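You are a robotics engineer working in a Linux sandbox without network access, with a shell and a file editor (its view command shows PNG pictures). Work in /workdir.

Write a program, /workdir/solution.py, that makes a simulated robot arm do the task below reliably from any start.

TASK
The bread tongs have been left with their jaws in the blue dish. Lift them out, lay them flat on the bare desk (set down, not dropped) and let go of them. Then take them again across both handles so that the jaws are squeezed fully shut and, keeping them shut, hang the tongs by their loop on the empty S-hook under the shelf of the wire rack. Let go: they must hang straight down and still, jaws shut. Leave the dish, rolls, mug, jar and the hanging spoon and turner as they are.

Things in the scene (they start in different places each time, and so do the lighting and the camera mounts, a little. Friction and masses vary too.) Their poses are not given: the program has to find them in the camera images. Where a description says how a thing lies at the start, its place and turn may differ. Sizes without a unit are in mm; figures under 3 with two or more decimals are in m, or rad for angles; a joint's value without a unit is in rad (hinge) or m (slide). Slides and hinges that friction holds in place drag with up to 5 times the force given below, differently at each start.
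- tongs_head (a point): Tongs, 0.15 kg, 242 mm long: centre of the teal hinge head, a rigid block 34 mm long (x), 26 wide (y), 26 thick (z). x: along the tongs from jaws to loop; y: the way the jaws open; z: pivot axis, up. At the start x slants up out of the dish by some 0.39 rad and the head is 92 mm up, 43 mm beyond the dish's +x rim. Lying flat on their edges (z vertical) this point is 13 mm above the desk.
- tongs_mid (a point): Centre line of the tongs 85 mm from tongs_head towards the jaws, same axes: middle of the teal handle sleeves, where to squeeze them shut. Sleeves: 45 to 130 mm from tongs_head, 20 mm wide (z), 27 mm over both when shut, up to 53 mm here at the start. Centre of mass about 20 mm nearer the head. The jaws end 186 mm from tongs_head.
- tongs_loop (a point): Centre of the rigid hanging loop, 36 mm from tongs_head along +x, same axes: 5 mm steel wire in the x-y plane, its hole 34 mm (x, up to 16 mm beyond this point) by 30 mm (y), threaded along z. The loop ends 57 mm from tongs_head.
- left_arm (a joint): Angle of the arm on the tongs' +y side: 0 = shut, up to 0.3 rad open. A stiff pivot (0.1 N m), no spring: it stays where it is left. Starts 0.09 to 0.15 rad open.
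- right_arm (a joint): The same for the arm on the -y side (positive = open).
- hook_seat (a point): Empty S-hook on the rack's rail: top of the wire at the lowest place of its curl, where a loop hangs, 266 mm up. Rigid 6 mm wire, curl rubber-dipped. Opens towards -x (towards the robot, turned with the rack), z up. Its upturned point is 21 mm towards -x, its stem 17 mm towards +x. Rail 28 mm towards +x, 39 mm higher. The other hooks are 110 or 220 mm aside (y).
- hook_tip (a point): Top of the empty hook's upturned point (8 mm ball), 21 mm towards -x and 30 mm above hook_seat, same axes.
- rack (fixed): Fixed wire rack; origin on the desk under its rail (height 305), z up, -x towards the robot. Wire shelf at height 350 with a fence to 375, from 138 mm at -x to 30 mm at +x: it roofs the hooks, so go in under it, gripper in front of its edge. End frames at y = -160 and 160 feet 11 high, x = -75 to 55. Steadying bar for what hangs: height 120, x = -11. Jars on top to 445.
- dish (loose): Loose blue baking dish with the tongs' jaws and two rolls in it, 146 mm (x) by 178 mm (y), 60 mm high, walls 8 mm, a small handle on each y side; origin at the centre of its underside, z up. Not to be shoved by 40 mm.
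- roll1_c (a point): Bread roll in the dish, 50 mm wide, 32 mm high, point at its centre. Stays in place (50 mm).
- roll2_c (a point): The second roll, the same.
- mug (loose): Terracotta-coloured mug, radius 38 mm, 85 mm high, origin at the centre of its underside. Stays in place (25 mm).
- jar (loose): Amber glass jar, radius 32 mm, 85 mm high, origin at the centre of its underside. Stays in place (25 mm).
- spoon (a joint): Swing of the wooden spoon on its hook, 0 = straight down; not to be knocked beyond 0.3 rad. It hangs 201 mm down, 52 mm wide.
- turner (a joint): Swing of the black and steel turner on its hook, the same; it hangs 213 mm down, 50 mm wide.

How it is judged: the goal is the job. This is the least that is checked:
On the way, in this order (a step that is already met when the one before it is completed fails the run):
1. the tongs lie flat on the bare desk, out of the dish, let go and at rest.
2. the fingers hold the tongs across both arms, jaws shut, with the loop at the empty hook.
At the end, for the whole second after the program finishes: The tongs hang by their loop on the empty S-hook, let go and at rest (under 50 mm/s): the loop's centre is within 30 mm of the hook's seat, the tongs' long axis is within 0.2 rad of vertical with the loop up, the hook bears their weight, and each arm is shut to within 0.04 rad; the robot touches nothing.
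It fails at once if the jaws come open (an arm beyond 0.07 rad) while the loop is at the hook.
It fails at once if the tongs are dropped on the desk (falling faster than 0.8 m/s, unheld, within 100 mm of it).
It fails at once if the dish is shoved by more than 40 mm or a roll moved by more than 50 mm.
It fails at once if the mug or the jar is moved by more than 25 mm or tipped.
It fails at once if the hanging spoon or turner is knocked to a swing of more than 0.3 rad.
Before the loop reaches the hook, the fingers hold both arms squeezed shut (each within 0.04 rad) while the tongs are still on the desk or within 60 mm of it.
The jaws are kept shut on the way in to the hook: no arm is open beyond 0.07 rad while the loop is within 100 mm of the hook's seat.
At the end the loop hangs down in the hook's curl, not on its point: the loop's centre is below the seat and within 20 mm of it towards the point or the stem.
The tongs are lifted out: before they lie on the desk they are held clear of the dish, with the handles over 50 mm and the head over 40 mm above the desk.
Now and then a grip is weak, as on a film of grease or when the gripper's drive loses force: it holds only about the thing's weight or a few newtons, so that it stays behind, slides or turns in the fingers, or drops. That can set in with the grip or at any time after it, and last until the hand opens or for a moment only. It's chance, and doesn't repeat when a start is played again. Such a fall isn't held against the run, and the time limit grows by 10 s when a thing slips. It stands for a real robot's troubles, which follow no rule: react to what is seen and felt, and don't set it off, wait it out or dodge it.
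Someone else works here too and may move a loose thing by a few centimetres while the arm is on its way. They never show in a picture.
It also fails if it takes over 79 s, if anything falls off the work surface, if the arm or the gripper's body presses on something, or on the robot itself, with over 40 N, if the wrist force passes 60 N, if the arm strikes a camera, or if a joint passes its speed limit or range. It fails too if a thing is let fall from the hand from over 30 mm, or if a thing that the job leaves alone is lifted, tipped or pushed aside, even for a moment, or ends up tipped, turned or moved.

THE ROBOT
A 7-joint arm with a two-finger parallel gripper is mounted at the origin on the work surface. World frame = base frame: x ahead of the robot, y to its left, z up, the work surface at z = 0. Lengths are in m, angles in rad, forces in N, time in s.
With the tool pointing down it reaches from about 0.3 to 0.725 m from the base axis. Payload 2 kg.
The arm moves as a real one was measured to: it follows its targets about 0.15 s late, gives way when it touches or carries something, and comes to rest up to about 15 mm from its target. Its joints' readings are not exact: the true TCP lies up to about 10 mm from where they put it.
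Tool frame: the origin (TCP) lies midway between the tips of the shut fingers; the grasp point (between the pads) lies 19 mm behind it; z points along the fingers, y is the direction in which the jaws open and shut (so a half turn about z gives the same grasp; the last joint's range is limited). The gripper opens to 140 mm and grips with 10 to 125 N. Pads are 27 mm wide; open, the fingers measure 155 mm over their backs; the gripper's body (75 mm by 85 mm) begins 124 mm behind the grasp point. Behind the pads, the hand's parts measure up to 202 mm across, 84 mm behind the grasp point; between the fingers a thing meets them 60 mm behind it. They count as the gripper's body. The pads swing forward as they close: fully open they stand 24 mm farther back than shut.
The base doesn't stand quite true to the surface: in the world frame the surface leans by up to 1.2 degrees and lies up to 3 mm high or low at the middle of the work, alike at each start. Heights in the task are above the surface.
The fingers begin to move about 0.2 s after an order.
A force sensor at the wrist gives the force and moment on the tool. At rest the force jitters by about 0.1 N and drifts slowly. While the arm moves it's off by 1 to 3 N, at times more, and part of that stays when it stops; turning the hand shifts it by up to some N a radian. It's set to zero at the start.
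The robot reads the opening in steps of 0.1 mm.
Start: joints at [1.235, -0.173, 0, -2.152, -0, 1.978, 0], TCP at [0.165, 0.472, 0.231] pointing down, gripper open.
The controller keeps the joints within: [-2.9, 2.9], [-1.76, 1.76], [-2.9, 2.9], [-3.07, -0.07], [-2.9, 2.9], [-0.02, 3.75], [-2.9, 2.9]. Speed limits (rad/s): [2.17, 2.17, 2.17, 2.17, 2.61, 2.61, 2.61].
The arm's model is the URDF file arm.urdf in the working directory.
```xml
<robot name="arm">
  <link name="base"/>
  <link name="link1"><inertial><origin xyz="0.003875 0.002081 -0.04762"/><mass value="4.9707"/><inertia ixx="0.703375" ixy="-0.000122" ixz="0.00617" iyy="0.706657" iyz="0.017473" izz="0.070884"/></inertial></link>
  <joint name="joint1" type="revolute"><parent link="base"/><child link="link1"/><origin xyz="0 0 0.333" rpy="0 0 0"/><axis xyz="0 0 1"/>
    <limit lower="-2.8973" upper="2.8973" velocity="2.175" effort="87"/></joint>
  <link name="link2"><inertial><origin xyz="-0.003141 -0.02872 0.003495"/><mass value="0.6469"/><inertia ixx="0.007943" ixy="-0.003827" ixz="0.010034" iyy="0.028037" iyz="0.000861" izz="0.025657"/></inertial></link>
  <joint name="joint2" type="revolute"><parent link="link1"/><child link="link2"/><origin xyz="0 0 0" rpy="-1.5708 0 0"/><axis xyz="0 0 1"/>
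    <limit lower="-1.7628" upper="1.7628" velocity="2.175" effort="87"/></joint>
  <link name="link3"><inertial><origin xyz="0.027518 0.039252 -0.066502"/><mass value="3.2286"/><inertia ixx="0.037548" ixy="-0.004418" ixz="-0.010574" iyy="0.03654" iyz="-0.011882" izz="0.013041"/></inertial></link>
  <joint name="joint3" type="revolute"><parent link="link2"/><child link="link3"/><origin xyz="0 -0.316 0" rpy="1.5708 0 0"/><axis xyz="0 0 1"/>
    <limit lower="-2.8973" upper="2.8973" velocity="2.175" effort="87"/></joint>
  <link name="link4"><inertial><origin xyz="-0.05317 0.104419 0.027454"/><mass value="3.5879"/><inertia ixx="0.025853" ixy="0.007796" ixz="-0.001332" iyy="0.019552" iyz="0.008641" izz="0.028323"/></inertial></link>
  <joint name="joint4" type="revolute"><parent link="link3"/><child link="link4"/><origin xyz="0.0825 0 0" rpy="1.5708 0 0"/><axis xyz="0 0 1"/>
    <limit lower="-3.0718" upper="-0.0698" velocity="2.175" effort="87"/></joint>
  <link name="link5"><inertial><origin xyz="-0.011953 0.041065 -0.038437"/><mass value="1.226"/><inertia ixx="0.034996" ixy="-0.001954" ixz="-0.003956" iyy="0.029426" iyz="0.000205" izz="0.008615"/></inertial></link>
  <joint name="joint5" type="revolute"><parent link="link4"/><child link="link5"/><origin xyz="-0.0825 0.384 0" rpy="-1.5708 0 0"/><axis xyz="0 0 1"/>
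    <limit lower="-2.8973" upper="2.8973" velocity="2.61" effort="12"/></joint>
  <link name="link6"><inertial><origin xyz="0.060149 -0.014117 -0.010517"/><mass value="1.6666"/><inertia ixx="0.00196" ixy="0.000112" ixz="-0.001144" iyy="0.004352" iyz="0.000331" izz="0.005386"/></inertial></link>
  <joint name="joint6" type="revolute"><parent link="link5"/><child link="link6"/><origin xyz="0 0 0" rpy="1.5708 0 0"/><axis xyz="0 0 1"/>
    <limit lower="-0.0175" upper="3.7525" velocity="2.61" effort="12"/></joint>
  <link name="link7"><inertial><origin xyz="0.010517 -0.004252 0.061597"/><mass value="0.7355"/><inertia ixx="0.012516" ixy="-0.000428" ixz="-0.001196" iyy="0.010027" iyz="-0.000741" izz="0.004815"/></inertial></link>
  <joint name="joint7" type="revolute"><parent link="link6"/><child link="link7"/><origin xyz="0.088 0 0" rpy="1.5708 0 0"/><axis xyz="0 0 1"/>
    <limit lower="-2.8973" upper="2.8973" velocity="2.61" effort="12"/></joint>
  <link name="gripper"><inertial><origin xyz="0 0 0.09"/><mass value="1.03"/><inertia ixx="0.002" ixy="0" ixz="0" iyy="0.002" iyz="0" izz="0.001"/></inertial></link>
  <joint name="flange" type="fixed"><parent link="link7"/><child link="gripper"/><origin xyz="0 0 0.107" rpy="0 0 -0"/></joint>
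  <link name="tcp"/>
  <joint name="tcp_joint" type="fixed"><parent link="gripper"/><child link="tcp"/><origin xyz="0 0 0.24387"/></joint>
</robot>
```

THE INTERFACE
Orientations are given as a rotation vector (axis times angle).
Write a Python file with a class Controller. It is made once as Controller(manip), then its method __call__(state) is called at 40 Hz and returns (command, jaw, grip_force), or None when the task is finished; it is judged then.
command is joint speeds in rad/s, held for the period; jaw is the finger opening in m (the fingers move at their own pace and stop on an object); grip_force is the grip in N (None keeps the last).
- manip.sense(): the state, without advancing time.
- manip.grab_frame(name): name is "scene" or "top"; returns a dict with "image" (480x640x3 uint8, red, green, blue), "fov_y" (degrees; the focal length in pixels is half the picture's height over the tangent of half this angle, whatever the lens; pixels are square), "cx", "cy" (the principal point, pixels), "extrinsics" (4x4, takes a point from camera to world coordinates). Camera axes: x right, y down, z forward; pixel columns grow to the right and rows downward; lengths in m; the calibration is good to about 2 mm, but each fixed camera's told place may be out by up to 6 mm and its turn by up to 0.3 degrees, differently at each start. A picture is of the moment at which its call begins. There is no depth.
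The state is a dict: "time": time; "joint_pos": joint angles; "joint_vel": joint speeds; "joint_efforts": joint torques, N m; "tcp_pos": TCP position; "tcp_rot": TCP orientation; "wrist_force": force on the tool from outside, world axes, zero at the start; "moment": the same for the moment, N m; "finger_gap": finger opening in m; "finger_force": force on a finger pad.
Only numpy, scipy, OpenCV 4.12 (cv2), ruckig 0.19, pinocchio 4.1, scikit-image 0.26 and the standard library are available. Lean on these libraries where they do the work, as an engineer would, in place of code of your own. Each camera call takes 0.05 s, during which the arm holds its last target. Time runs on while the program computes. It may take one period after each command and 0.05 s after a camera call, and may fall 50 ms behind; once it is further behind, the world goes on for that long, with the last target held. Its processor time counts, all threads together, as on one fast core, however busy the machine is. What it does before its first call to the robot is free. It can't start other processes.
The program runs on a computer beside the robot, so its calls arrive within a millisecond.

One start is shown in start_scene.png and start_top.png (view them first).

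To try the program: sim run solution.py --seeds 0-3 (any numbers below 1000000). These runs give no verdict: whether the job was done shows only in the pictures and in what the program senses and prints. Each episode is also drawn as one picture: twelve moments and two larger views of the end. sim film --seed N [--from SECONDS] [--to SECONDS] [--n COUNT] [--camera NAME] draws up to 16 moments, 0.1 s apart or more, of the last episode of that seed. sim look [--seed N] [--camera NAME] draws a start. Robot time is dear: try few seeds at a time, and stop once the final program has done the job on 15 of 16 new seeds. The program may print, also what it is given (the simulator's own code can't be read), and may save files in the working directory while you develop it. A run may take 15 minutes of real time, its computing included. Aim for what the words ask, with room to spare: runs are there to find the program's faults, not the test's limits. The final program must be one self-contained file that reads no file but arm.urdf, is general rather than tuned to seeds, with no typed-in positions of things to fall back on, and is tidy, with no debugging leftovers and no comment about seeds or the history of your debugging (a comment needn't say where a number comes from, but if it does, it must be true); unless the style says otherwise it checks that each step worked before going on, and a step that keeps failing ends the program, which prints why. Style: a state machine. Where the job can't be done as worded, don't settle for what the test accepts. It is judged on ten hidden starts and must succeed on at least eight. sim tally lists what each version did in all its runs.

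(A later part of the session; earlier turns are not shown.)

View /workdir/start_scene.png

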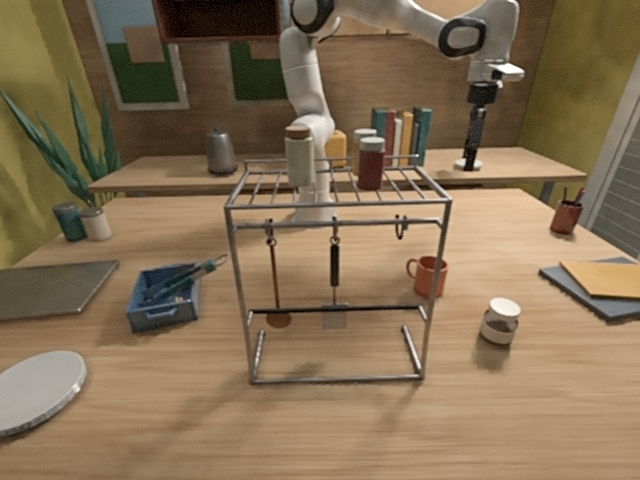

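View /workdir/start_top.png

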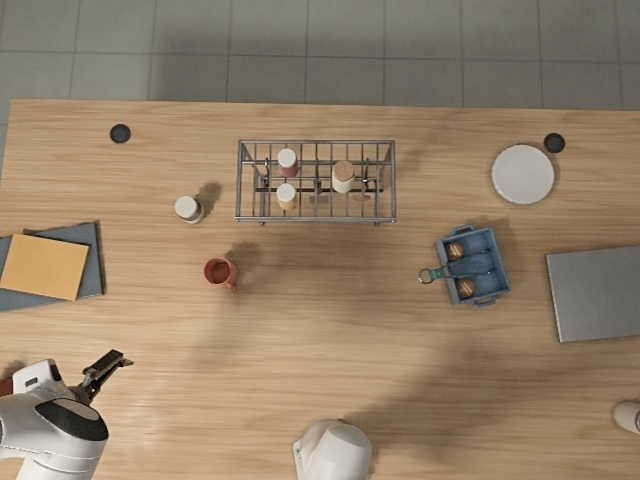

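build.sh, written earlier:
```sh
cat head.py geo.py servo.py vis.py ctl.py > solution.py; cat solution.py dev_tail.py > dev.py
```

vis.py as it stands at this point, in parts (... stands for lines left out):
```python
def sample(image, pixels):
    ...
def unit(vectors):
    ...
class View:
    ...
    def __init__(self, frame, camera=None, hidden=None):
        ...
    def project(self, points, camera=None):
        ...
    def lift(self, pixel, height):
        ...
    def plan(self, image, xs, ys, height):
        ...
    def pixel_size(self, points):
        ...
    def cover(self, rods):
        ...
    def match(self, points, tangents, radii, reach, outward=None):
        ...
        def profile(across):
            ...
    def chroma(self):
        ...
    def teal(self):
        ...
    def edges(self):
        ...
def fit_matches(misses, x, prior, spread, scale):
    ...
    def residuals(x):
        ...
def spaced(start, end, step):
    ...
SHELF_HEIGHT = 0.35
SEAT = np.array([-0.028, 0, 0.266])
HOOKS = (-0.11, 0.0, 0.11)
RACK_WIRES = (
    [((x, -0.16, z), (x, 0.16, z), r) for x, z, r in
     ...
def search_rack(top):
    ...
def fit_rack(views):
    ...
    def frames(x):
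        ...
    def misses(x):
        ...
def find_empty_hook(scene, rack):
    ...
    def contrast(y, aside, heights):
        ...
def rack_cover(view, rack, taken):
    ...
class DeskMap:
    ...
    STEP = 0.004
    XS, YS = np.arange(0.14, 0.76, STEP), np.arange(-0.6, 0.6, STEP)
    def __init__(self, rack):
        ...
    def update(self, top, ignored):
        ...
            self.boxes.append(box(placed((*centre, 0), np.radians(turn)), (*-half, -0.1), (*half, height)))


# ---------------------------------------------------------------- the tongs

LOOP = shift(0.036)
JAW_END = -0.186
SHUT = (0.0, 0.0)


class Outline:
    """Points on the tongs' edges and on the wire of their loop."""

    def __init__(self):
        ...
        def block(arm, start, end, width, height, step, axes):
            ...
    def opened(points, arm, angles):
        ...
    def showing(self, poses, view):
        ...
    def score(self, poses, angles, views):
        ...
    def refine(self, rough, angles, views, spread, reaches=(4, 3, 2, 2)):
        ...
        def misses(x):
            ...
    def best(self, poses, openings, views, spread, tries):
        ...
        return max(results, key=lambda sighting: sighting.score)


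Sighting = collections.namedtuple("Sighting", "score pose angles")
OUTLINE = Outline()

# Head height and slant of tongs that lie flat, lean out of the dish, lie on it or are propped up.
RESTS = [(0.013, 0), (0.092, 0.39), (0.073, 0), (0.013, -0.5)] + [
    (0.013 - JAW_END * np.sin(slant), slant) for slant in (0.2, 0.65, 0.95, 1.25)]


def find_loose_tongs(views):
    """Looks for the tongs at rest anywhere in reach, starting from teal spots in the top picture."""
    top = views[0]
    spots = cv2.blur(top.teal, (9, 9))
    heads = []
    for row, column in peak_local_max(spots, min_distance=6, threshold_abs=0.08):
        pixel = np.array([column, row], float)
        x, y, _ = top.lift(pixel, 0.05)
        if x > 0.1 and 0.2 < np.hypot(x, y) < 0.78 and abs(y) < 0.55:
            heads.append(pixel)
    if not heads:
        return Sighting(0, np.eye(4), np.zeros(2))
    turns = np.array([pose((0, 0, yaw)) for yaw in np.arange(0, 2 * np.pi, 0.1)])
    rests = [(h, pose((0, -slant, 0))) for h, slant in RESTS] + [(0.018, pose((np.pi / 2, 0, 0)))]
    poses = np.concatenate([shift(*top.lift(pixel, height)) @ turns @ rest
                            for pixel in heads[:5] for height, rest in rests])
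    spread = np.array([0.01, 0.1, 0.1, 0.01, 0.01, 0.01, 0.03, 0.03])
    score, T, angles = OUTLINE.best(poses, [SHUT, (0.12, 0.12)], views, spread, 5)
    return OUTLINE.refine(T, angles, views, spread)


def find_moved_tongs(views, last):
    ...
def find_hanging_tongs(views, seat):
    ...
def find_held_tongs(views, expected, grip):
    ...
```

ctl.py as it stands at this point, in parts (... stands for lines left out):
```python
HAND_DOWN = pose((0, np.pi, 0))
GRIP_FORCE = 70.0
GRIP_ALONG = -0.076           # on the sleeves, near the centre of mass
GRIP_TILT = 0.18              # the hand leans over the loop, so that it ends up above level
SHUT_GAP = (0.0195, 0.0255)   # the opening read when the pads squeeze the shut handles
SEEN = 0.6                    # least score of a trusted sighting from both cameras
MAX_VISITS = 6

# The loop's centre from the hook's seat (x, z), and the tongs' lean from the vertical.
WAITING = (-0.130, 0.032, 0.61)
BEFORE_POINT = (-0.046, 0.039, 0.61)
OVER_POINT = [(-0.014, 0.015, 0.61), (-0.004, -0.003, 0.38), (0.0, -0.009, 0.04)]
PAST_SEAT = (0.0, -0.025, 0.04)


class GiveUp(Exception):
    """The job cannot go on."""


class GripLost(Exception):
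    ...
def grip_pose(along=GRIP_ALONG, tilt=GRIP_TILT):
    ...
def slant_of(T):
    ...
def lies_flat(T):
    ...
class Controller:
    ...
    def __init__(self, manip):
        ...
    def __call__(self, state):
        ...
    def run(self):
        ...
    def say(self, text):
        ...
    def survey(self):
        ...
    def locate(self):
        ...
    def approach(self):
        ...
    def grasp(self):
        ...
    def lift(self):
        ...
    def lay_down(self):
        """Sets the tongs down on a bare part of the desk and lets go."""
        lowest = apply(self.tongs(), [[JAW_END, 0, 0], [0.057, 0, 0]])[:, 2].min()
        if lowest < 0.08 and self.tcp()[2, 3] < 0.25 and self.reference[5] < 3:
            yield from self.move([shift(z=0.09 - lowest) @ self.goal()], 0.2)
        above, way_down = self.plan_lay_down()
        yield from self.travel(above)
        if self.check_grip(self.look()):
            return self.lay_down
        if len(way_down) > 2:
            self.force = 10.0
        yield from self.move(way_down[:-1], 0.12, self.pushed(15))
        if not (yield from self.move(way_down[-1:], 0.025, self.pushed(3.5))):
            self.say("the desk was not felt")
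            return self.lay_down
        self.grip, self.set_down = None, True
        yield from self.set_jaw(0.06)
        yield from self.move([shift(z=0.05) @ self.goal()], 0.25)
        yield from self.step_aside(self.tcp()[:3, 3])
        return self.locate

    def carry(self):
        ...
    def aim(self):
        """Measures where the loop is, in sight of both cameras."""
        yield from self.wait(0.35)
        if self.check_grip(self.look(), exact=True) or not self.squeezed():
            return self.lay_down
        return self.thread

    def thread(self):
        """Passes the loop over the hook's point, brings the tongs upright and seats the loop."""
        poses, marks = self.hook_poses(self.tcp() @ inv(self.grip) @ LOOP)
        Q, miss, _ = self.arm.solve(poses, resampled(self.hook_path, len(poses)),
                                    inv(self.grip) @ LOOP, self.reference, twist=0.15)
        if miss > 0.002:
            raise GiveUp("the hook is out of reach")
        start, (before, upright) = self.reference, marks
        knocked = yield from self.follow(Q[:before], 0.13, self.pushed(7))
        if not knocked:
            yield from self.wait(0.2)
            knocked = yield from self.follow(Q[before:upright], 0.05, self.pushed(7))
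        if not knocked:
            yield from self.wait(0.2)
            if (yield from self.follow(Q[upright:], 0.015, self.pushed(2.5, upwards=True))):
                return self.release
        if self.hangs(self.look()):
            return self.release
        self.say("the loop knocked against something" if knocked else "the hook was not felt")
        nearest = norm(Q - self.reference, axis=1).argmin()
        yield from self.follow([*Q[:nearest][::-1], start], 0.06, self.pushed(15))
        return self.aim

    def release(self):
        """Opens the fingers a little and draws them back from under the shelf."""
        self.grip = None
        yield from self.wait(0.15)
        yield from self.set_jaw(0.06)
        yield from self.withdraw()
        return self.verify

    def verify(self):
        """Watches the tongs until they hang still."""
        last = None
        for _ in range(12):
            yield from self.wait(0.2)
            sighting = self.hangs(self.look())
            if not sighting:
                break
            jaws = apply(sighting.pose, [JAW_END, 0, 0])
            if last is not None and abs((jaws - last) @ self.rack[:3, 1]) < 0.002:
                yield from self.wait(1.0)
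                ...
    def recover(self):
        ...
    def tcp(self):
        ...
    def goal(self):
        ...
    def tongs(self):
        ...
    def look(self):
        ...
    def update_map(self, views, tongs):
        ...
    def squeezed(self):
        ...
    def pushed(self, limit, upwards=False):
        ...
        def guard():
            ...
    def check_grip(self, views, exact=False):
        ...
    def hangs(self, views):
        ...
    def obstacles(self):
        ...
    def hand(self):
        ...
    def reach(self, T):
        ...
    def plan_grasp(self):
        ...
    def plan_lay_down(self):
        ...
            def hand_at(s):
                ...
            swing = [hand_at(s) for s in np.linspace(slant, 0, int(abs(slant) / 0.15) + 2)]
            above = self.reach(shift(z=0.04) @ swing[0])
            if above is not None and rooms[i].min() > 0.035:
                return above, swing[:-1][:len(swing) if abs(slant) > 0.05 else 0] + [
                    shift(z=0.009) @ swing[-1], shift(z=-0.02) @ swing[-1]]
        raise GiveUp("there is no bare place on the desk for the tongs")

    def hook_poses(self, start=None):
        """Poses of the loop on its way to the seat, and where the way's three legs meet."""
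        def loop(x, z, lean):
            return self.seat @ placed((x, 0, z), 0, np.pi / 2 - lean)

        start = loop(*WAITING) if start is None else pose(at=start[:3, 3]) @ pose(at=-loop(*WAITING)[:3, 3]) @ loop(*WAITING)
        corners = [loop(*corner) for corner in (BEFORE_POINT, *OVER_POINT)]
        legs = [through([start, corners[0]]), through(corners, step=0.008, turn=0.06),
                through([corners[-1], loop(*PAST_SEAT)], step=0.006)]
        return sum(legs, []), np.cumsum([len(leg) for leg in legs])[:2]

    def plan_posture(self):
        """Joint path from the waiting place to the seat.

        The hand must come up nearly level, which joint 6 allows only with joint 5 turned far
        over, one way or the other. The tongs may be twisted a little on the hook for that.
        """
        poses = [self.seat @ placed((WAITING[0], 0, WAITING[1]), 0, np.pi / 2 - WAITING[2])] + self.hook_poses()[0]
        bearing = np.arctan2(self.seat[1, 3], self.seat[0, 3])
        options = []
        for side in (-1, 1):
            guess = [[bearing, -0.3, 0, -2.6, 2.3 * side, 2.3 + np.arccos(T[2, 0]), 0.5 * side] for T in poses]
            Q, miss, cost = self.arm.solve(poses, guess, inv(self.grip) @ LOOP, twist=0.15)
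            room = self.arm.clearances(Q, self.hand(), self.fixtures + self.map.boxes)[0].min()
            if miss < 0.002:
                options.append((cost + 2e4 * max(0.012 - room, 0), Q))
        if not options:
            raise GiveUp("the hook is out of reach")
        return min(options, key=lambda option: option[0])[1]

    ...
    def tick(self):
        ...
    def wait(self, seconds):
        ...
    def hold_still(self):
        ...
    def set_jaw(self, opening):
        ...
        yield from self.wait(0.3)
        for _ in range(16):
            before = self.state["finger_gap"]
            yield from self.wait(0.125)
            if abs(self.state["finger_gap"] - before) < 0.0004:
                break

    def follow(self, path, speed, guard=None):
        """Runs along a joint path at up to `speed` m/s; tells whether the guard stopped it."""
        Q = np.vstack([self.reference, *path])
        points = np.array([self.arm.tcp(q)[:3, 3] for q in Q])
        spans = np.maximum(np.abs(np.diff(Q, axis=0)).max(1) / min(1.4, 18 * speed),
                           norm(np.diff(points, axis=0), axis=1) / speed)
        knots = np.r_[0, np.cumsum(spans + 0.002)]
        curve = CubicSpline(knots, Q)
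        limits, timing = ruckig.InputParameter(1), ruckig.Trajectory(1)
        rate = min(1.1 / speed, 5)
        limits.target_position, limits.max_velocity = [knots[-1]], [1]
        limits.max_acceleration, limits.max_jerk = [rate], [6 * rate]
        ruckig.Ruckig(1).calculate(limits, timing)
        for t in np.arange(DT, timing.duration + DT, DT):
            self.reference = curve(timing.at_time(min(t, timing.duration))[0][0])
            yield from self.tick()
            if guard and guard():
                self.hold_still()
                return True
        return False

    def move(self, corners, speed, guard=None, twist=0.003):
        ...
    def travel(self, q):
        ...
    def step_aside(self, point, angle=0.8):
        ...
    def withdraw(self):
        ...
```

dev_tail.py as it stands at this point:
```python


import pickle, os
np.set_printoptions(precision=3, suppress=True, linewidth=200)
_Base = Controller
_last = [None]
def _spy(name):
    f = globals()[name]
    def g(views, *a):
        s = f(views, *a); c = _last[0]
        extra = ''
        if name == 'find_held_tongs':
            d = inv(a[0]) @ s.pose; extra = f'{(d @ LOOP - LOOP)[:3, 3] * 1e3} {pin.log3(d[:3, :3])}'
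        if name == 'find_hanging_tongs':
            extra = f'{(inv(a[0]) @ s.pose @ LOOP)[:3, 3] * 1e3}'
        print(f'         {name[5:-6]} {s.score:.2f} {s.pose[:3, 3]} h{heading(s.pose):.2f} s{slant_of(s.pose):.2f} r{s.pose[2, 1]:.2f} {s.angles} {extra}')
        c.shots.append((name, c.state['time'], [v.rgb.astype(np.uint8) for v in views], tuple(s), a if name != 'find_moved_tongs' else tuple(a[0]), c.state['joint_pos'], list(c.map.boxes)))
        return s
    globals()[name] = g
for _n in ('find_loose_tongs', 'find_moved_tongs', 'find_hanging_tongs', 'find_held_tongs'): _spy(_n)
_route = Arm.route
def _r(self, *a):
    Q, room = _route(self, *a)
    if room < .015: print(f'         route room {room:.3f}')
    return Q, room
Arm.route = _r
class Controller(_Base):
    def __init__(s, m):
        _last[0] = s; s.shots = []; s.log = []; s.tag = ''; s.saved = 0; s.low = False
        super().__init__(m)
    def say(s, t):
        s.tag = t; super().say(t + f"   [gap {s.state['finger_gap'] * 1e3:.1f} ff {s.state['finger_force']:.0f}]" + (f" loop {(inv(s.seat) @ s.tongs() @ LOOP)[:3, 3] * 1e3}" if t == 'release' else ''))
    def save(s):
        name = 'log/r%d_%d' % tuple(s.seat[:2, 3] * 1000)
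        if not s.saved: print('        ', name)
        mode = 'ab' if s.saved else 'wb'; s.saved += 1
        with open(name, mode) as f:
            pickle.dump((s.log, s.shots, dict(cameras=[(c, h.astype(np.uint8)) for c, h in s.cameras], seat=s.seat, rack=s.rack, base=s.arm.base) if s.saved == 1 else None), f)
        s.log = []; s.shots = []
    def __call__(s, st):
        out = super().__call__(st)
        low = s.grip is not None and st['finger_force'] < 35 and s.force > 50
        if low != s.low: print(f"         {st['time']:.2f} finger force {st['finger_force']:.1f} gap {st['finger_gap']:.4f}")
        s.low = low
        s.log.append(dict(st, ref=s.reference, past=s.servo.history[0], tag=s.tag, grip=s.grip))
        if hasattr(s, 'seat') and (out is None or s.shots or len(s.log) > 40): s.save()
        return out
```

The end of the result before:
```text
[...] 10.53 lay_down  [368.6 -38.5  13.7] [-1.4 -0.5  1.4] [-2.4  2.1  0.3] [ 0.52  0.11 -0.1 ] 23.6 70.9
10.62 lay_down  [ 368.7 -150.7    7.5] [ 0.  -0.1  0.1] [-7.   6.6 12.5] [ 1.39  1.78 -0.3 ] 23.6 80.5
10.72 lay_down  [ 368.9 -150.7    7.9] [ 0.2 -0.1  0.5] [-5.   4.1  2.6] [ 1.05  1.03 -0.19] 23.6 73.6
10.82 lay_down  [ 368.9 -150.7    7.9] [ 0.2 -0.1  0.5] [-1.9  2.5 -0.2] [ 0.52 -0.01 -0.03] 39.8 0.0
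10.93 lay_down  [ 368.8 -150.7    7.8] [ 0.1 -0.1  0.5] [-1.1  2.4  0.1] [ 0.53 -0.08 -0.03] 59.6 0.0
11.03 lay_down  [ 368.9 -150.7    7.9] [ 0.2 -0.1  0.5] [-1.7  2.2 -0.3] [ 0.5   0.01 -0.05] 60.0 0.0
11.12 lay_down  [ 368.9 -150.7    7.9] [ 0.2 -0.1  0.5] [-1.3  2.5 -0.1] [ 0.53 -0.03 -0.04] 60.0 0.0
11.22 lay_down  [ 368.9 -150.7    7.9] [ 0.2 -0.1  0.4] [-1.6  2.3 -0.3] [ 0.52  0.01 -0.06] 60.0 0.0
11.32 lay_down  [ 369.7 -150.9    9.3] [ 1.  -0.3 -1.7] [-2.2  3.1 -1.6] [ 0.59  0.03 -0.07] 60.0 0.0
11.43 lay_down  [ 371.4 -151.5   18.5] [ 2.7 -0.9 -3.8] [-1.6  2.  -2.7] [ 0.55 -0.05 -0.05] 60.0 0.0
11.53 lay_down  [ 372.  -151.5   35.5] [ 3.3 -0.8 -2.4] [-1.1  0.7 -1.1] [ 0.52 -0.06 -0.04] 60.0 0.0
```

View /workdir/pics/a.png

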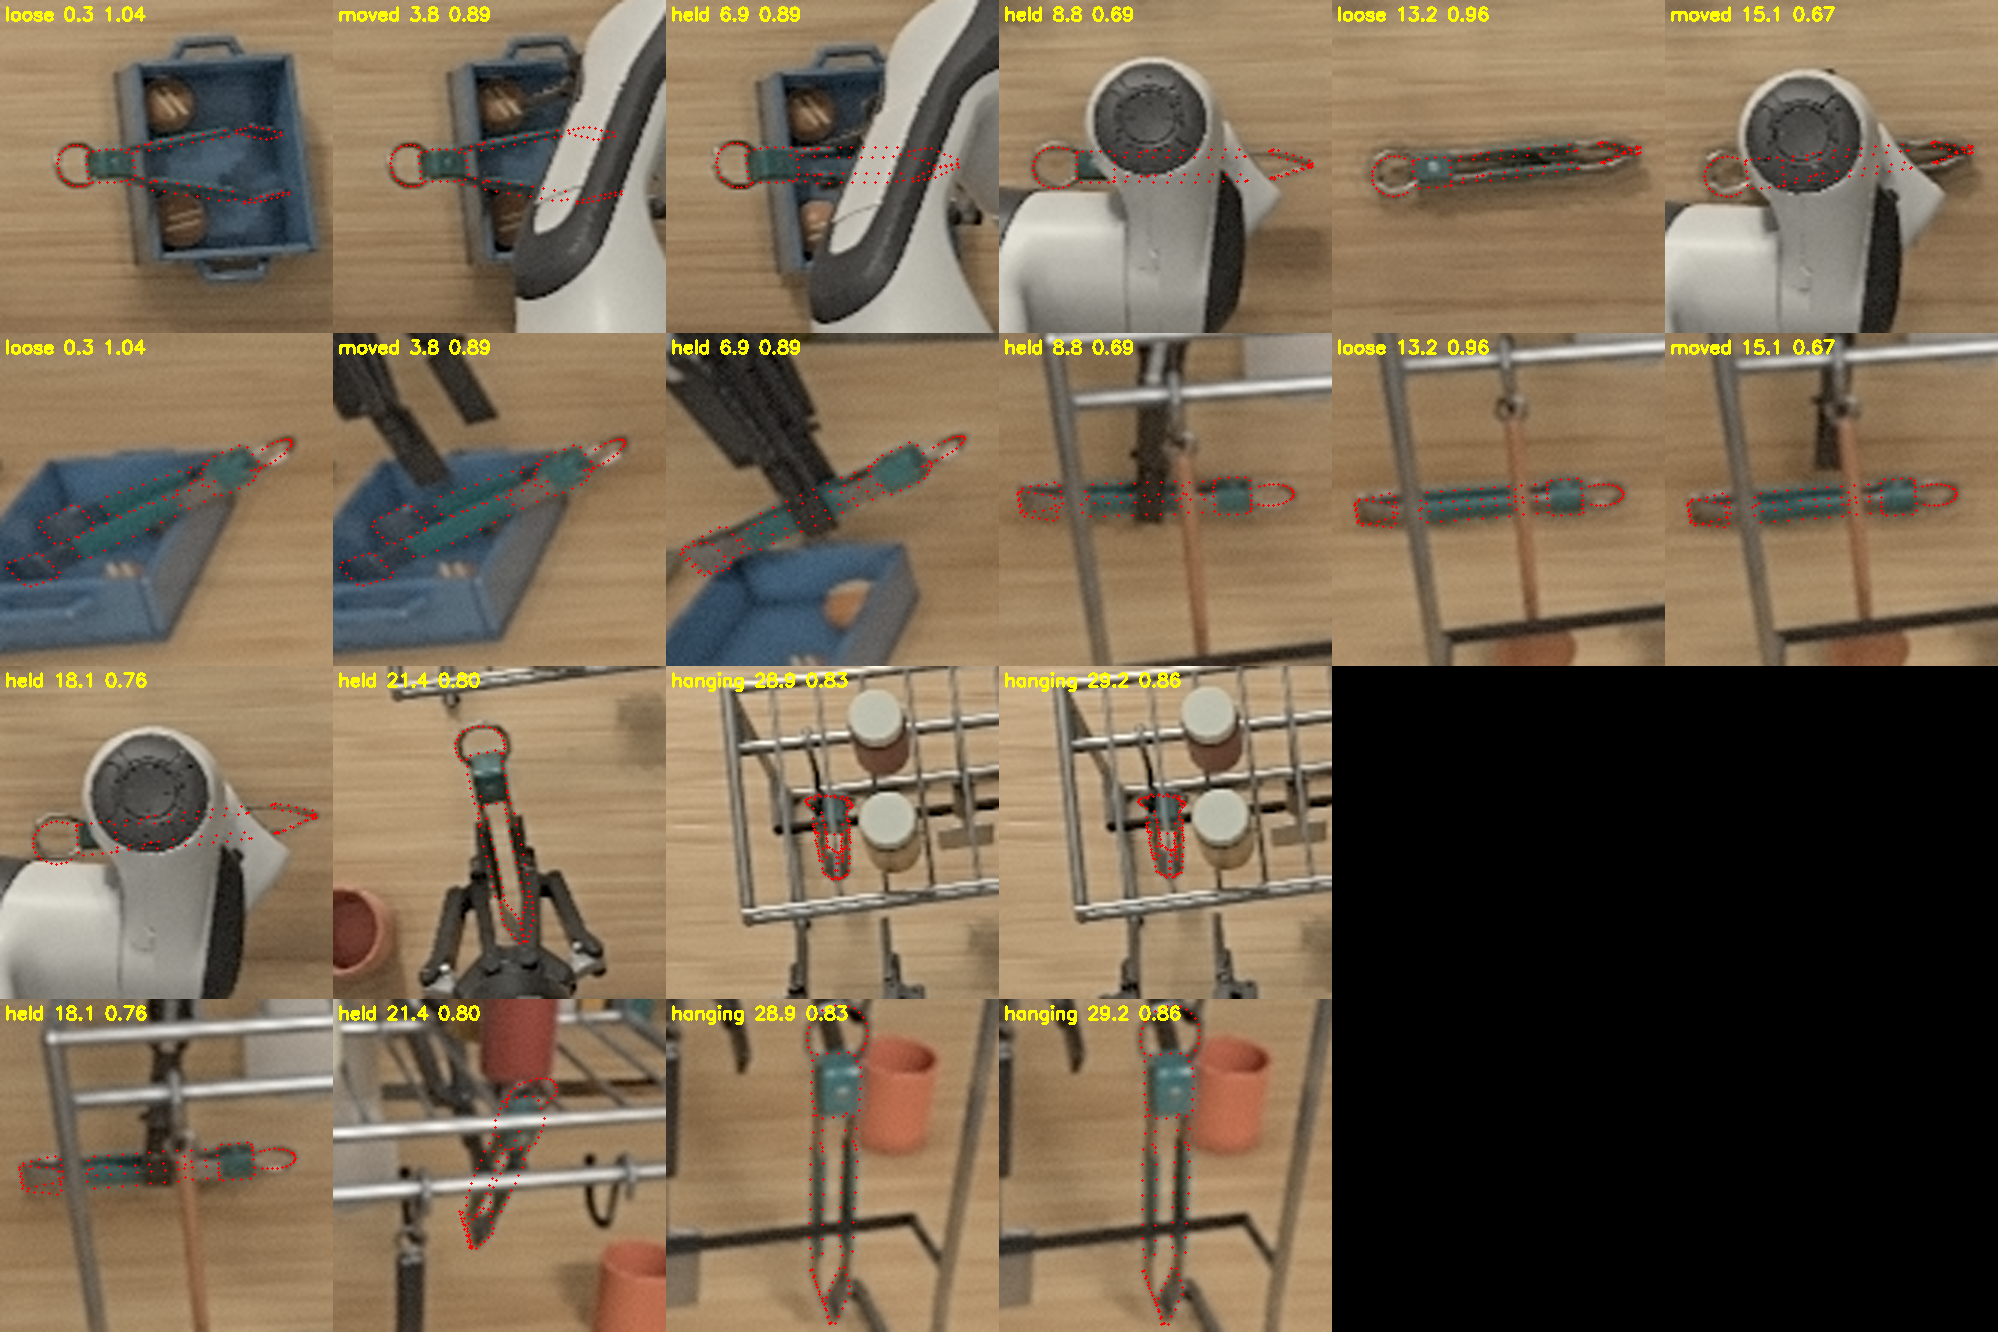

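```bash
cd /workdir; python - <<'E'
s=open('vis.py').read()
s=s.replace('''    score, T, angles = OUTLINE.best(poses, [SHUT, (0.12, 0.12)], views, spread, 5)
    return OUTLINE.refine(T, angles, views, spread)
''','''    _, T, angles = OUTLINE.best(poses, [SHUT, (0.12, 0.12)], views, spread, 5)
    if angles.sum() < 0.03:
        T, angles = T @ pose((0, 0, (angles[1] - angles[0]) / 2)), SHUT
        spread[6:] = 0.002
    if T[2, 3] < 0.025 and abs(T[2, 2]) > 0.993:
        T = placed((*T[:2, 3], FLAT_HEIGHT), heading(T))
        spread[[0, 1, 5]] = 0.002, 0.002, 0.0005
    return OUTLINE.refine(T, angles, views, spread)
''').replace("SHUT = (0.0, 0.0)","LOOP_END = 0.057\nFLAT_HEIGHT = 0.013\nSHUT = (0.0, 0.0)")
s=s.replace('''RESTS = [(0.013, 0), (0.092, 0.39), (0.073, 0), (0.013, -0.5)] + [
    (0.013 - JAW_END''','''RESTS = [(FLAT_HEIGHT, 0), (0.092, 0.39), (0.073, 0), (0.03, -0.4)] + [
    (FLAT_HEIGHT - JAW_END''')
open('vis.py','w').write(s)
s=open('ctl.py').read()
a=s.index("    def thread(self)");b=s.index("    def release(self)")
s=s[:a]+'''    def thread(self):
        """Passes the loop over the hook's point and brings the tongs upright."""
        poses, before_point = self.hook_poses(self.tongs() @ LOOP)
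        Q = self.solve_for_loop(poses, resampled(self.hook_path, len(poses)))
        self.way_in = np.vstack([self.reference, Q])
        if not (yield from self.follow(Q[:before_point], 0.12, self.pushed(7))):
            yield from self.wait(0.25)
            if not (yield from self.follow(Q[before_point:], 0.045, self.pushed(7))):
                return self.lower
        self.say("the loop knocked against something")
        return self.back_out

    def lower(self):
        """Centres the loop over the seat and lowers it until the hook bears on it."""
        yield from self.wait(0.2)
        if self.check_grip(self.look(), exact=True):
            return self.back_out
        loop = self.goal() @ inv(self.grip) @ LOOP
        centred = shift(*(self.seat[:2, 3] - loop[:2, 3])) @ loop
        poses = through([loop, centred, shift(z=self.seat[2, 3] - 0.025 - loop[2, 3]) @ centred], step=0.004)
        Q = self.solve_for_loop(poses, [self.reference] * len(poses))
        if (yield from self.follow(Q, 0.015, self.pushed(2.5, upwards=True))):
            return self.release
        self.say("the hook was not felt")
        return self.back_out

    def back_out(self):
        """Lets go if the tongs hang on the hook after all; else takes them out the way they came."""
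        if self.hangs(self.look()) and self.state["finger_gap"] < SHUT_GAP[1]:
            return self.release
        nearest = max(norm(self.way_in - self.reference, axis=1).argmin(), 1)
        if (yield from self.follow(self.way_in[:nearest][::-1], 0.07, self.pushed(15))):
            self.say("the loop is caught on the hook")
            return self.release
        return self.aim

'''+s[b:]
a=s.index("    def hook_poses(self");b=s.index("        bearing = np.arctan2(self.seat")
s=s[:a]+'''    def loop_pose(self, x, z, lean):
        return self.seat @ placed((x, 0, z), 0, np.pi / 2 - lean)

    def hook_poses(self, start):
        """Poses of the loop from `start` into the hook, and how many lead up to its point."""
        corners = [self.loop_pose(*corner) for corner in THREADING]
        first = shift(*(start[:3, 3] - corners[0][:3, 3])) @ corners[0]
        way_up = between(first, corners[0])
        return way_up + through(corners, step=0.008, turn=0.06), len(way_up)

    def solve_for_loop(self, poses, guess):
        Q, miss, _ = self.arm.solve(poses, guess, inv(self.grip) @ LOOP, self.reference, FREE_TWIST)
        if miss > 0.002:
            raise GiveUp("the hook is out of reach")
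        return Q

    def plan_posture(self):
        """Joint path from the waiting place into the hook.

        The hand must come up nearly level, which joint 6 allows only with joint 5 turned far
        over, one way or the other. The tongs may be twisted a little on the hook for that.
        """
        waiting = self.loop_pose(*WAITING)
        poses = [waiting] + self.hook_poses(waiting)[0]
'''+s[b:]
s=s.replace("inv(self.grip) @ LOOP, twist=0.15)","inv(self.grip) @ LOOP, twist=FREE_TWIST)")
s=s.replace('''BEFORE_POINT = (-0.046, 0.039, 0.61)
OVER_POINT = [(-0.014, 0.015, 0.61), (-0.004, -0.003, 0.38), (0.0, -0.009, 0.04)]
PAST_SEAT = (0.0, -0.025, 0.04)
''','''THREADING = [(-0.046, 0.039, 0.61), (-0.014, 0.016, 0.61), (-0.004, 0.0, 0.38), (0.0, -0.005, 0.04)]
FREE_TWIST = 0.15
''')
s=s.replace("0.013","FLAT_HEIGHT").replace("0.057","LOOP_END")
s=s.replace("def follow(self, path, speed, guard=None):","def follow(self, path, speed, guard=None):").replace("min(1.4, 18 * speed)","min(1.4, 0.5 + 3 * speed)")
s=s.replace("way_down[-1:], 0.025","way_down[-1:], 0.02")
open('ctl.py','w').write(s)
s=open('dev_tail.py').read()
s=s.replace("grip=s.grip))","grip=s.grip, qt=s.servo.target.copy()))")
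open('dev_tail.py','w').write(s)
E
sh build.sh; sim run dev.py --seeds 3-8 | grep -v -E 'survey|drawn'
```

```text
seed 3: ran (34.26 s, 3.13 s of it while the program computed)
  peaks (forces smoothed over 0.04 s; joint_speed as a share of its limit): {'wrist_N': 9.76, 'joint_speed': 0.7}
  printed:
      0.0 s  locate   [gap 140.0 ff 0]
             loose 1.02 [ 0.499 -0.261  0.089] h1.43 s0.40 r-0.01 [0.136 0.116] 
      0.3 s  approach   [gap 121.9 ff 0]
             log/r607_-66
             moved 0.93 [ 0.499 -0.26   0.089] h1.43 s0.40 r-0.01 [0.137 0.117] 
      3.6 s  grasp   [gap 79.6 ff 0]
      5.8 s  lift   [gap 23.1 ff 69]
             held 0.97 [ 0.497 -0.253  0.173] h1.42 s0.41 r0.01 [-0.    -0.002] [ 4.148 -0.535 -2.169] [-0.001  0.002 -0.004]
      6.8 s  lay_down   [gap 23.1 ff 68]
             held 0.62 [ 0.338 -0.022  0.052] h1.57 s0.00 r0.00 [-0.001 -0.002] [-0.31   4.428  0.072] [ 0.     0.001 -0.006]
     13.1 s  locate   [gap 60.0 ff 0]
             loose 1.00 [ 0.335 -0.025  0.013] h1.59 s0.00 r0.00 [ 0. -0.] 
     13.1 s  approach   [gap 60.0 ff 0]
             moved 0.69 [ 0.334 -0.025  0.013] h1.60 s0.00 r0.00 [0. 0.] 
     15.0 s  grasp   [gap 62.0 ff 0]
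     16.9 s  lift   [gap 22.9 ff 70]
             held 0.71 [ 0.328 -0.021  0.081] h1.59 s0.00 r0.00 [-0.    -0.002] [ 2.689  3.712 -3.666] [ 0.    -0.    -0.006]
     17.9 s  carry   [gap 22.9 ff 69]
     21.2 s  aim   [gap 22.9 ff 70]
             held 0.91 [ 0.455 -0.066  0.267] h-0.03 s0.96 r0.00 [-0.002 -0.004] [-0.335  2.787  0.965] [-0.     0.    -0.005]
     21.5 s  thread   [gap 22.9 ff 70]
     26.6 s  lower   [gap 22.9 ff 70]
             held 0.65 [ 0.607 -0.072  0.225] h0.07 s1.53 r0.00 [-0.002 -0.004] [-0.266 -6.435  0.118] [-0.     0.    -0.005]
     29.0 s  release   [gap 22.9 ff 70] loop [  0.353  -0.078 -15.582]
     31.2 s  verify   [gap 60.0 ff 0]
             hanging 0.99 [ 0.607 -0.066  0.213] h0.08 s1.57 r-0.00 [-0.009 -0.011] [ -0.015   0.284 -16.541]
             hanging 0.99 [ 0.607 -0.066  0.213] h0.09 s1.57 r-0.00 [-0.01 -0.01] [  0.09    0.292 -16.706]
     33.0 s  done: the tongs hang on the hook   [gap 60.0 ff 0]
seed 4: ran (32.81 s, 3.53 s of it while the program computed)
  peaks (forces smoothed over 0.04 s; joint_speed as a share of its limit): {'wrist_N': 10.09, 'joint_speed': 0.7}
  printed:
      0.0 s  locate   [gap 140.0 ff 0]
             loose 1.02 [ 0.471 -0.311  0.089] h1.83 s0.40 r-0.01 [0.123 0.115] 
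      0.3 s  approach   [gap 121.9 ff 0]
             log/r630_209
             moved 0.89 [ 0.471 -0.311  0.089] h1.83 s0.40 r-0.01 [0.123 0.115] 
      3.7 s  grasp   [gap 78.6 ff 0]
      5.9 s  lift   [gap 23.2 ff 70]
             held 0.81 [ 0.469 -0.305  0.172] h1.84 s0.41 r0.00 [-0.001 -0.002] [ 2.439 -1.585 -2.262] [-0.001  0.001 -0.003]
      6.9 s  lay_down   [gap 23.2 ff 69]
             held 0.60 [ 0.367 -0.072  0.06 ] h1.56 s-0.00 r-0.01 [ 0.    -0.003] [0.863 4.725 3.41 ] [-0.     0.001 -0.01 ]
     13.6 s  locate   [gap 60.0 ff 0]
             loose 0.87 [ 0.363 -0.074  0.013] h1.58 s0.00 r-0.00 [-0.001 -0.001] 
     13.6 s  approach   [gap 60.0 ff 0]
             moved 0.52 [ 0.363 -0.074  0.013] h1.57 s0.00 r-0.00 [-0.001 -0.001] 
     15.5 s  grasp   [gap 62.0 ff 0]
     17.6 s  lift   [gap 23.0 ff 71]
             held 0.67 [ 0.355 -0.069  0.082] h1.57 s0.00 r0.00 [-0.    -0.004] [ 3.165  4.464 -2.363] [-0.     0.    -0.009]
     18.5 s  carry   [gap 23.0 ff 70]
     21.2 s  aim   [gap 23.0 ff 70]
             held 0.81 [0.475 0.207 0.264] h0.11 s0.95 r0.01 [ 0.    -0.002] [-1.459  1.211  2.91 ] [-0.     0.    -0.007]
     21.5 s  thread   [gap 23.0 ff 70]
     26.7 s  lower   [gap 23.0 ff 70]
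             held 0.51 [0.627 0.204 0.22 ] h0.03 s1.53 r0.00 [-0.002 -0.003] [-4.701 -6.041  2.56 ] [-0.001  0.    -0.002]
     26.9 s  the tongs are not clearly seen in the hand   [gap 23.0 ff 70]
     26.9 s  back_out   [gap 23.0 ff 70]
             hanging 0.50 [0.623 0.205 0.215] h-0.12 s1.54 r-0.01 [ 0.001 -0.016] [ -6.125  -4.773 -14.599]
     26.9 s  release   [gap 23.0 ff 70] loop [ 0.859  0.017 -4.923]
     29.8 s  verify   [gap 60.0 ff 0]
             hanging 0.55 [0.628 0.209 0.213] h-0.20 s1.53 r0.04 [-0.008 -0.013] [ -2.88   -2.246 -16.852]
             hanging 0.53 [0.628 0.209 0.213] h-0.17 s1.54 r0.03 [-0.01  -0.016] [ -2.44   -2.38  -16.586]
     31.5 s  done: the tongs hang on the hook   [gap 60.0 ff 0]
seed 5: ran (34.12 s, 3.57 s of it while the program computed)
  peaks (forces smoothed over 0.04 s; joint_speed as a share of its limit): {'wrist_N': 11.08, 'joint_speed': 0.61}
  printed:
      0.0 s  locate   [gap 140.0 ff 0]
             loose 1.05 [ 0.444 -0.268  0.087] h1.80 s0.40 r0.00 [0.098 0.112] 
      0.3 s  approach   [gap 121.9 ff 0]
             log/r665_125
             moved 0.94 [ 0.444 -0.269  0.087] h1.80 s0.40 r0.00 [0.098 0.112] 
      3.6 s  grasp   [gap 76.8 ff 0]
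      5.7 s  lift   [gap 23.4 ff 69]
             held 0.84 [ 0.443 -0.263  0.172] h1.81 s0.41 r0.00 [-0. -0.] [ 2.019 -1.643 -0.855] [-0.001  0.    -0.001]
      6.7 s  lay_down   [gap 23.4 ff 69]
             held 0.67 [ 0.368 -0.047  0.058] h1.56 s-0.00 r-0.01 [ 0.001 -0.003] [0.347 3.985 1.61 ] [-0.     0.001 -0.011]
     13.3 s  locate   [gap 60.0 ff 0]
             loose 0.97 [ 0.359 -0.047  0.013] h1.64 s0.00 r0.00 [-0.001 -0.001] 
     13.4 s  approach   [gap 60.0 ff 0]
             moved 0.71 [ 0.359 -0.047  0.012] h1.64 s0.00 r-0.00 [-0.002 -0.002] 
     15.3 s  grasp   [gap 62.0 ff 0]
     17.4 s  lift   [gap 23.0 ff 71]
             held 0.66 [ 0.349 -0.045  0.078] h1.64 s0.00 r0.00 [ 0.    -0.001] [ 1.085  6.575 -5.984] [-0.     0.    -0.003]
     18.3 s  carry   [gap 23.0 ff 70]
     21.3 s  aim   [gap 23.0 ff 70]
             held 0.89 [0.511 0.118 0.264] h0.14 s0.95 r0.01 [ 0.002 -0.003] [-5.248 -0.215  0.954] [ 0.001  0.001 -0.015]
     21.6 s  thread   [gap 23.0 ff 70]
     26.7 s  lower   [gap 23.0 ff 70]
             held 0.69 [0.663 0.12  0.223] h0.00 s1.53 r0.00 [0. 0.] [-1.174 -5.366  1.876] [-0.     0.001 -0.001]
     28.9 s  release   [gap 23.0 ff 70] loop [ -0.317   0.591 -14.824]
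     31.1 s  verify   [gap 60.0 ff 0]
             hanging 0.81 [0.665 0.126 0.214] h-0.07 s1.56 r0.00 [-0.008 -0.009] [ -0.267   0.242 -15.779]
             hanging 0.80 [0.666 0.126 0.214] h-0.07 s1.57 r0.00 [-0.01  -0.007] [ -0.093   0.152 -15.559]
     32.8 s  done: the tongs hang on the hook   [gap 60.0 ff 0]
seed 6: ran (34.12 s, 3.77 s of it while the program computed)
  peaks (forces smoothed over 0.04 s; joint_speed as a share of its limit): {'wrist_N': 8.18, 'joint_speed': 0.63}
  printed:
      0.0 s  locate   [gap 140.0 ff 0]
             loose 0.87 [ 0.438 -0.242  0.091] h1.66 s0.39 r-0.02 [0.126 0.105] 
      0.3 s  approach   [gap 119.8 ff 0]
             log/r625_3
             moved 0.78 [ 0.439 -0.241  0.091] h1.66 s0.39 r-0.02 [0.127 0.105] 
      3.6 s  grasp   [gap 78.2 ff 0]
      5.7 s  lift   [gap 23.0 ff 70]
             held 0.63 [ 0.438 -0.234  0.176] h1.66 s0.40 r0.00 [-0.001 -0.001] [ 4.527 -3.06  -1.016] [-0.001  0.    -0.001]
      6.7 s  lay_down   [gap 23.0 ff 70]
             held 0.44 [0.371 0.005 0.052] h1.57 s-0.00 r-0.00 [-0.001 -0.002] [-1.006  3.543  1.   ] [-0.     0.001 -0.003]
     13.2 s  locate   [gap 60.0 ff 0]
             loose 0.75 [0.367 0.001 0.013] h1.62 s-0.00 r0.00 [0.001 0.001] 
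     13.2 s  approach   [gap 60.0 ff 0]
             moved 0.51 [0.366 0.001 0.013] h1.62 s-0.00 r0.00 [0.002 0.002] 
     15.2 s  grasp   [gap 62.1 ff 0]
     17.3 s  lift   [gap 22.9 ff 70]
             held 0.48 [0.359 0.004 0.08 ] h1.62 s-0.00 r0.00 [-0.001 -0.002] [ 2.205  4.036 -3.788] [ 0.     0.    -0.003]
     18.2 s  carry   [gap 22.9 ff 69]
     21.1 s  aim   [gap 22.9 ff 69]
             held 0.77 [0.475 0.005 0.27 ] h-0.00 s0.96 r0.01 [-0.    -0.004] [ 3.721 -1.578  1.314] [ 0.    -0.    -0.011]
     21.5 s  thread   [gap 22.9 ff 69]
     26.6 s  lower   [gap 22.9 ff 69]
             held 0.64 [ 0.621 -0.001  0.22 ] h-0.17 s1.53 r-0.00 [-0.001 -0.001] [-5.156 -5.082  2.985] [0. 0. 0.]
     28.8 s  release   [gap 22.9 ff 70] loop [ -0.365  -0.548 -16.639]
     31.0 s  verify   [gap 60.0 ff 0]
             hanging 0.91 [0.627 0.002 0.213] h-0.02 s1.56 r-0.00 [-0.01  -0.007] [  1.78   -1.51  -16.623]
             hanging 0.90 [0.627 0.002 0.213] h-0.02 s1.56 r-0.00 [-0.01  -0.008] [  1.981  -1.477 -16.578]
     32.8 s  done: the tongs hang on the hook   [gap 60.0 ff 0]
seed 7: ran (33.96 s, 3.36 s of it while the program computed)
  peaks (forces smoothed over 0.04 s; joint_speed as a share of its limit): {'wrist_N': 9.28, 'joint_speed': 0.58}
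  printed:
      0.0 s  locate   [gap 140.0 ff 0]
             loose 0.95 [ 0.448 -0.176  0.09 ] h1.55 s0.40 r-0.02 [0.108 0.098] 
      0.3 s  approach   [gap 123.9 ff 0]
             log/r663_-81
             moved 0.77 [ 0.448 -0.176  0.09 ] h1.54 s0.40 r-0.01 [0.108 0.098] 
      3.3 s  grasp   [gap 76.4 ff 0]
      5.5 s  lift   [gap 23.1 ff 70]
             held 0.61 [ 0.444 -0.17   0.175] h1.55 s0.40 r0.01 [-0.    -0.001] [ 3.451  0.485 -0.811] [-0.001  0.001 -0.004]
      6.5 s  lay_down   [gap 23.1 ff 70]
             held 0.46 [0.406 0.042 0.055] h1.00 s0.00 r-0.00 [ 0.    -0.001] [-2.016  7.345  1.084] [ 0.     0.001 -0.003]
     13.1 s  locate   [gap 60.0 ff 0]
             loose 0.80 [0.409 0.038 0.013] h0.97 s-0.00 r0.00 [-0.001 -0.001] 
     13.1 s  approach   [gap 60.0 ff 0]
             moved 0.51 [0.408 0.041 0.014] h0.98 s0.00 r0.00 [-0.002 -0.002] 
     15.0 s  grasp   [gap 62.0 ff 0]
     17.0 s  lift   [gap 23.0 ff 69]
             held 0.44 [0.399 0.043 0.082] h0.97 s-0.00 r0.00 [-0.    -0.001] [ 0.212  7.653 -1.646] [ 0.     0.    -0.001]
     17.9 s  carry   [gap 23.0 ff 69]
     21.1 s  aim   [gap 23.0 ff 70]
             held 0.77 [ 0.511 -0.055  0.271] h-0.13 s0.96 r0.01 [ 0.001 -0.003] [ 0.941 -0.632  4.449] [ 0.    -0.001 -0.01 ]
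     21.5 s  thread   [gap 23.0 ff 70]
     26.6 s  lower   [gap 23.0 ff 70]
             held 0.70 [ 0.66  -0.084  0.223] h-0.31 s1.53 r-0.00 [-0.002 -0.001] [-1.93  -3.982  1.576] [0.001 0.001 0.001]
     28.7 s  release   [gap 23.0 ff 70] loop [ -0.226   0.893 -15.324]
     30.9 s  verify   [gap 60.0 ff 0]
             hanging 0.77 [ 0.663 -0.08   0.213] h-0.24 s1.56 r-0.01 [-0.005 -0.006] [ -0.189   1.017 -17.081]
             hanging 0.78 [ 0.663 -0.08   0.213] h-0.23 s1.56 r-0.00 [-0.006 -0.006] [ -0.276   0.917 -17.159]
     32.7 s  done: the tongs hang on the hook   [gap 60.0 ff 0]
seed 8: ran (33.87 s, 3.52 s of it while the program computed)
  peaks (forces smoothed over 0.04 s; joint_speed as a share of its limit): {'wrist_N': 11.16, 'joint_speed': 0.59}
  printed:
      0.0 s  locate   [gap 140.0 ff 0]
             loose 0.88 [ 0.406 -0.286  0.088] h1.80 s0.40 r0.00 [0.117 0.091] 
      0.3 s  approach   [gap 123.9 ff 0]
             log/r664_92
             moved 0.89 [ 0.406 -0.286  0.088] h1.80 s0.40 r0.00 [0.117 0.091] 
      3.6 s  grasp   [gap 76.5 ff 0]
      5.8 s  lift   [gap 23.4 ff 69]
             held 0.81 [ 0.407 -0.279  0.174] h1.79 s0.40 r0.00 [-0.001 -0.001] [ 3.026 -4.352 -0.666] [-0.     0.    -0.003]
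      6.7 s  lay_down   [gap 23.4 ff 69]
             held 0.55 [ 0.401 -0.02   0.055] h1.57 s-0.00 r-0.00 [-0.002 -0.002] [2.902 0.707 0.996] [-0.     0.001 -0.002]
     13.2 s  locate   [gap 60.0 ff 0]
             loose 0.72 [ 0.39  -0.022  0.013] h1.69 s0.00 r0.00 [-0. -0.] 
     13.2 s  approach   [gap 60.0 ff 0]
             moved 0.51 [ 0.39  -0.022  0.012] h1.69 s-0.00 r0.00 [0.001 0.001] 
     15.2 s  grasp   [gap 62.0 ff 0]
     17.3 s  lift   [gap 23.2 ff 70]
             held 0.54 [ 0.383 -0.019  0.079] h1.68 s0.00 r0.00 [-0.001 -0.003] [ 2.105  2.554 -5.098] [-0.     0.    -0.007]
     18.2 s  carry   [gap 23.2 ff 69]
     21.1 s  aim   [gap 23.2 ff 70]
             held 0.90 [0.514 0.074 0.267] h0.14 s0.96 r0.01 [ 0.    -0.004] [-1.05  -1.278 -0.444] [-0.    -0.001 -0.014]
     21.4 s  thread   [gap 23.2 ff 70]
     26.6 s  lower   [gap 23.2 ff 70]
             held 0.69 [0.661 0.088 0.22 ] h-0.04 s1.53 r0.00 [-0.001 -0.002] [-4.607 -5.135  2.444] [-0.001  0.    -0.002]
     28.6 s  release   [gap 23.2 ff 70] loop [ -0.038   0.469 -15.634]
     30.8 s  verify   [gap 60.0 ff 0]
             hanging 0.86 [0.664 0.094 0.213] h-0.08 s1.56 r0.01 [-0.013 -0.006] [ -0.18    0.751 -16.876]
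             hanging 0.84 [0.664 0.093 0.213] h-0.08 s1.56 r0.01 [-0.011 -0.01 ] [ -0.339   0.747 -16.959]
     32.6 s  done: the tongs hang on the hook   [gap 60.0 ff 0]
6 run
```

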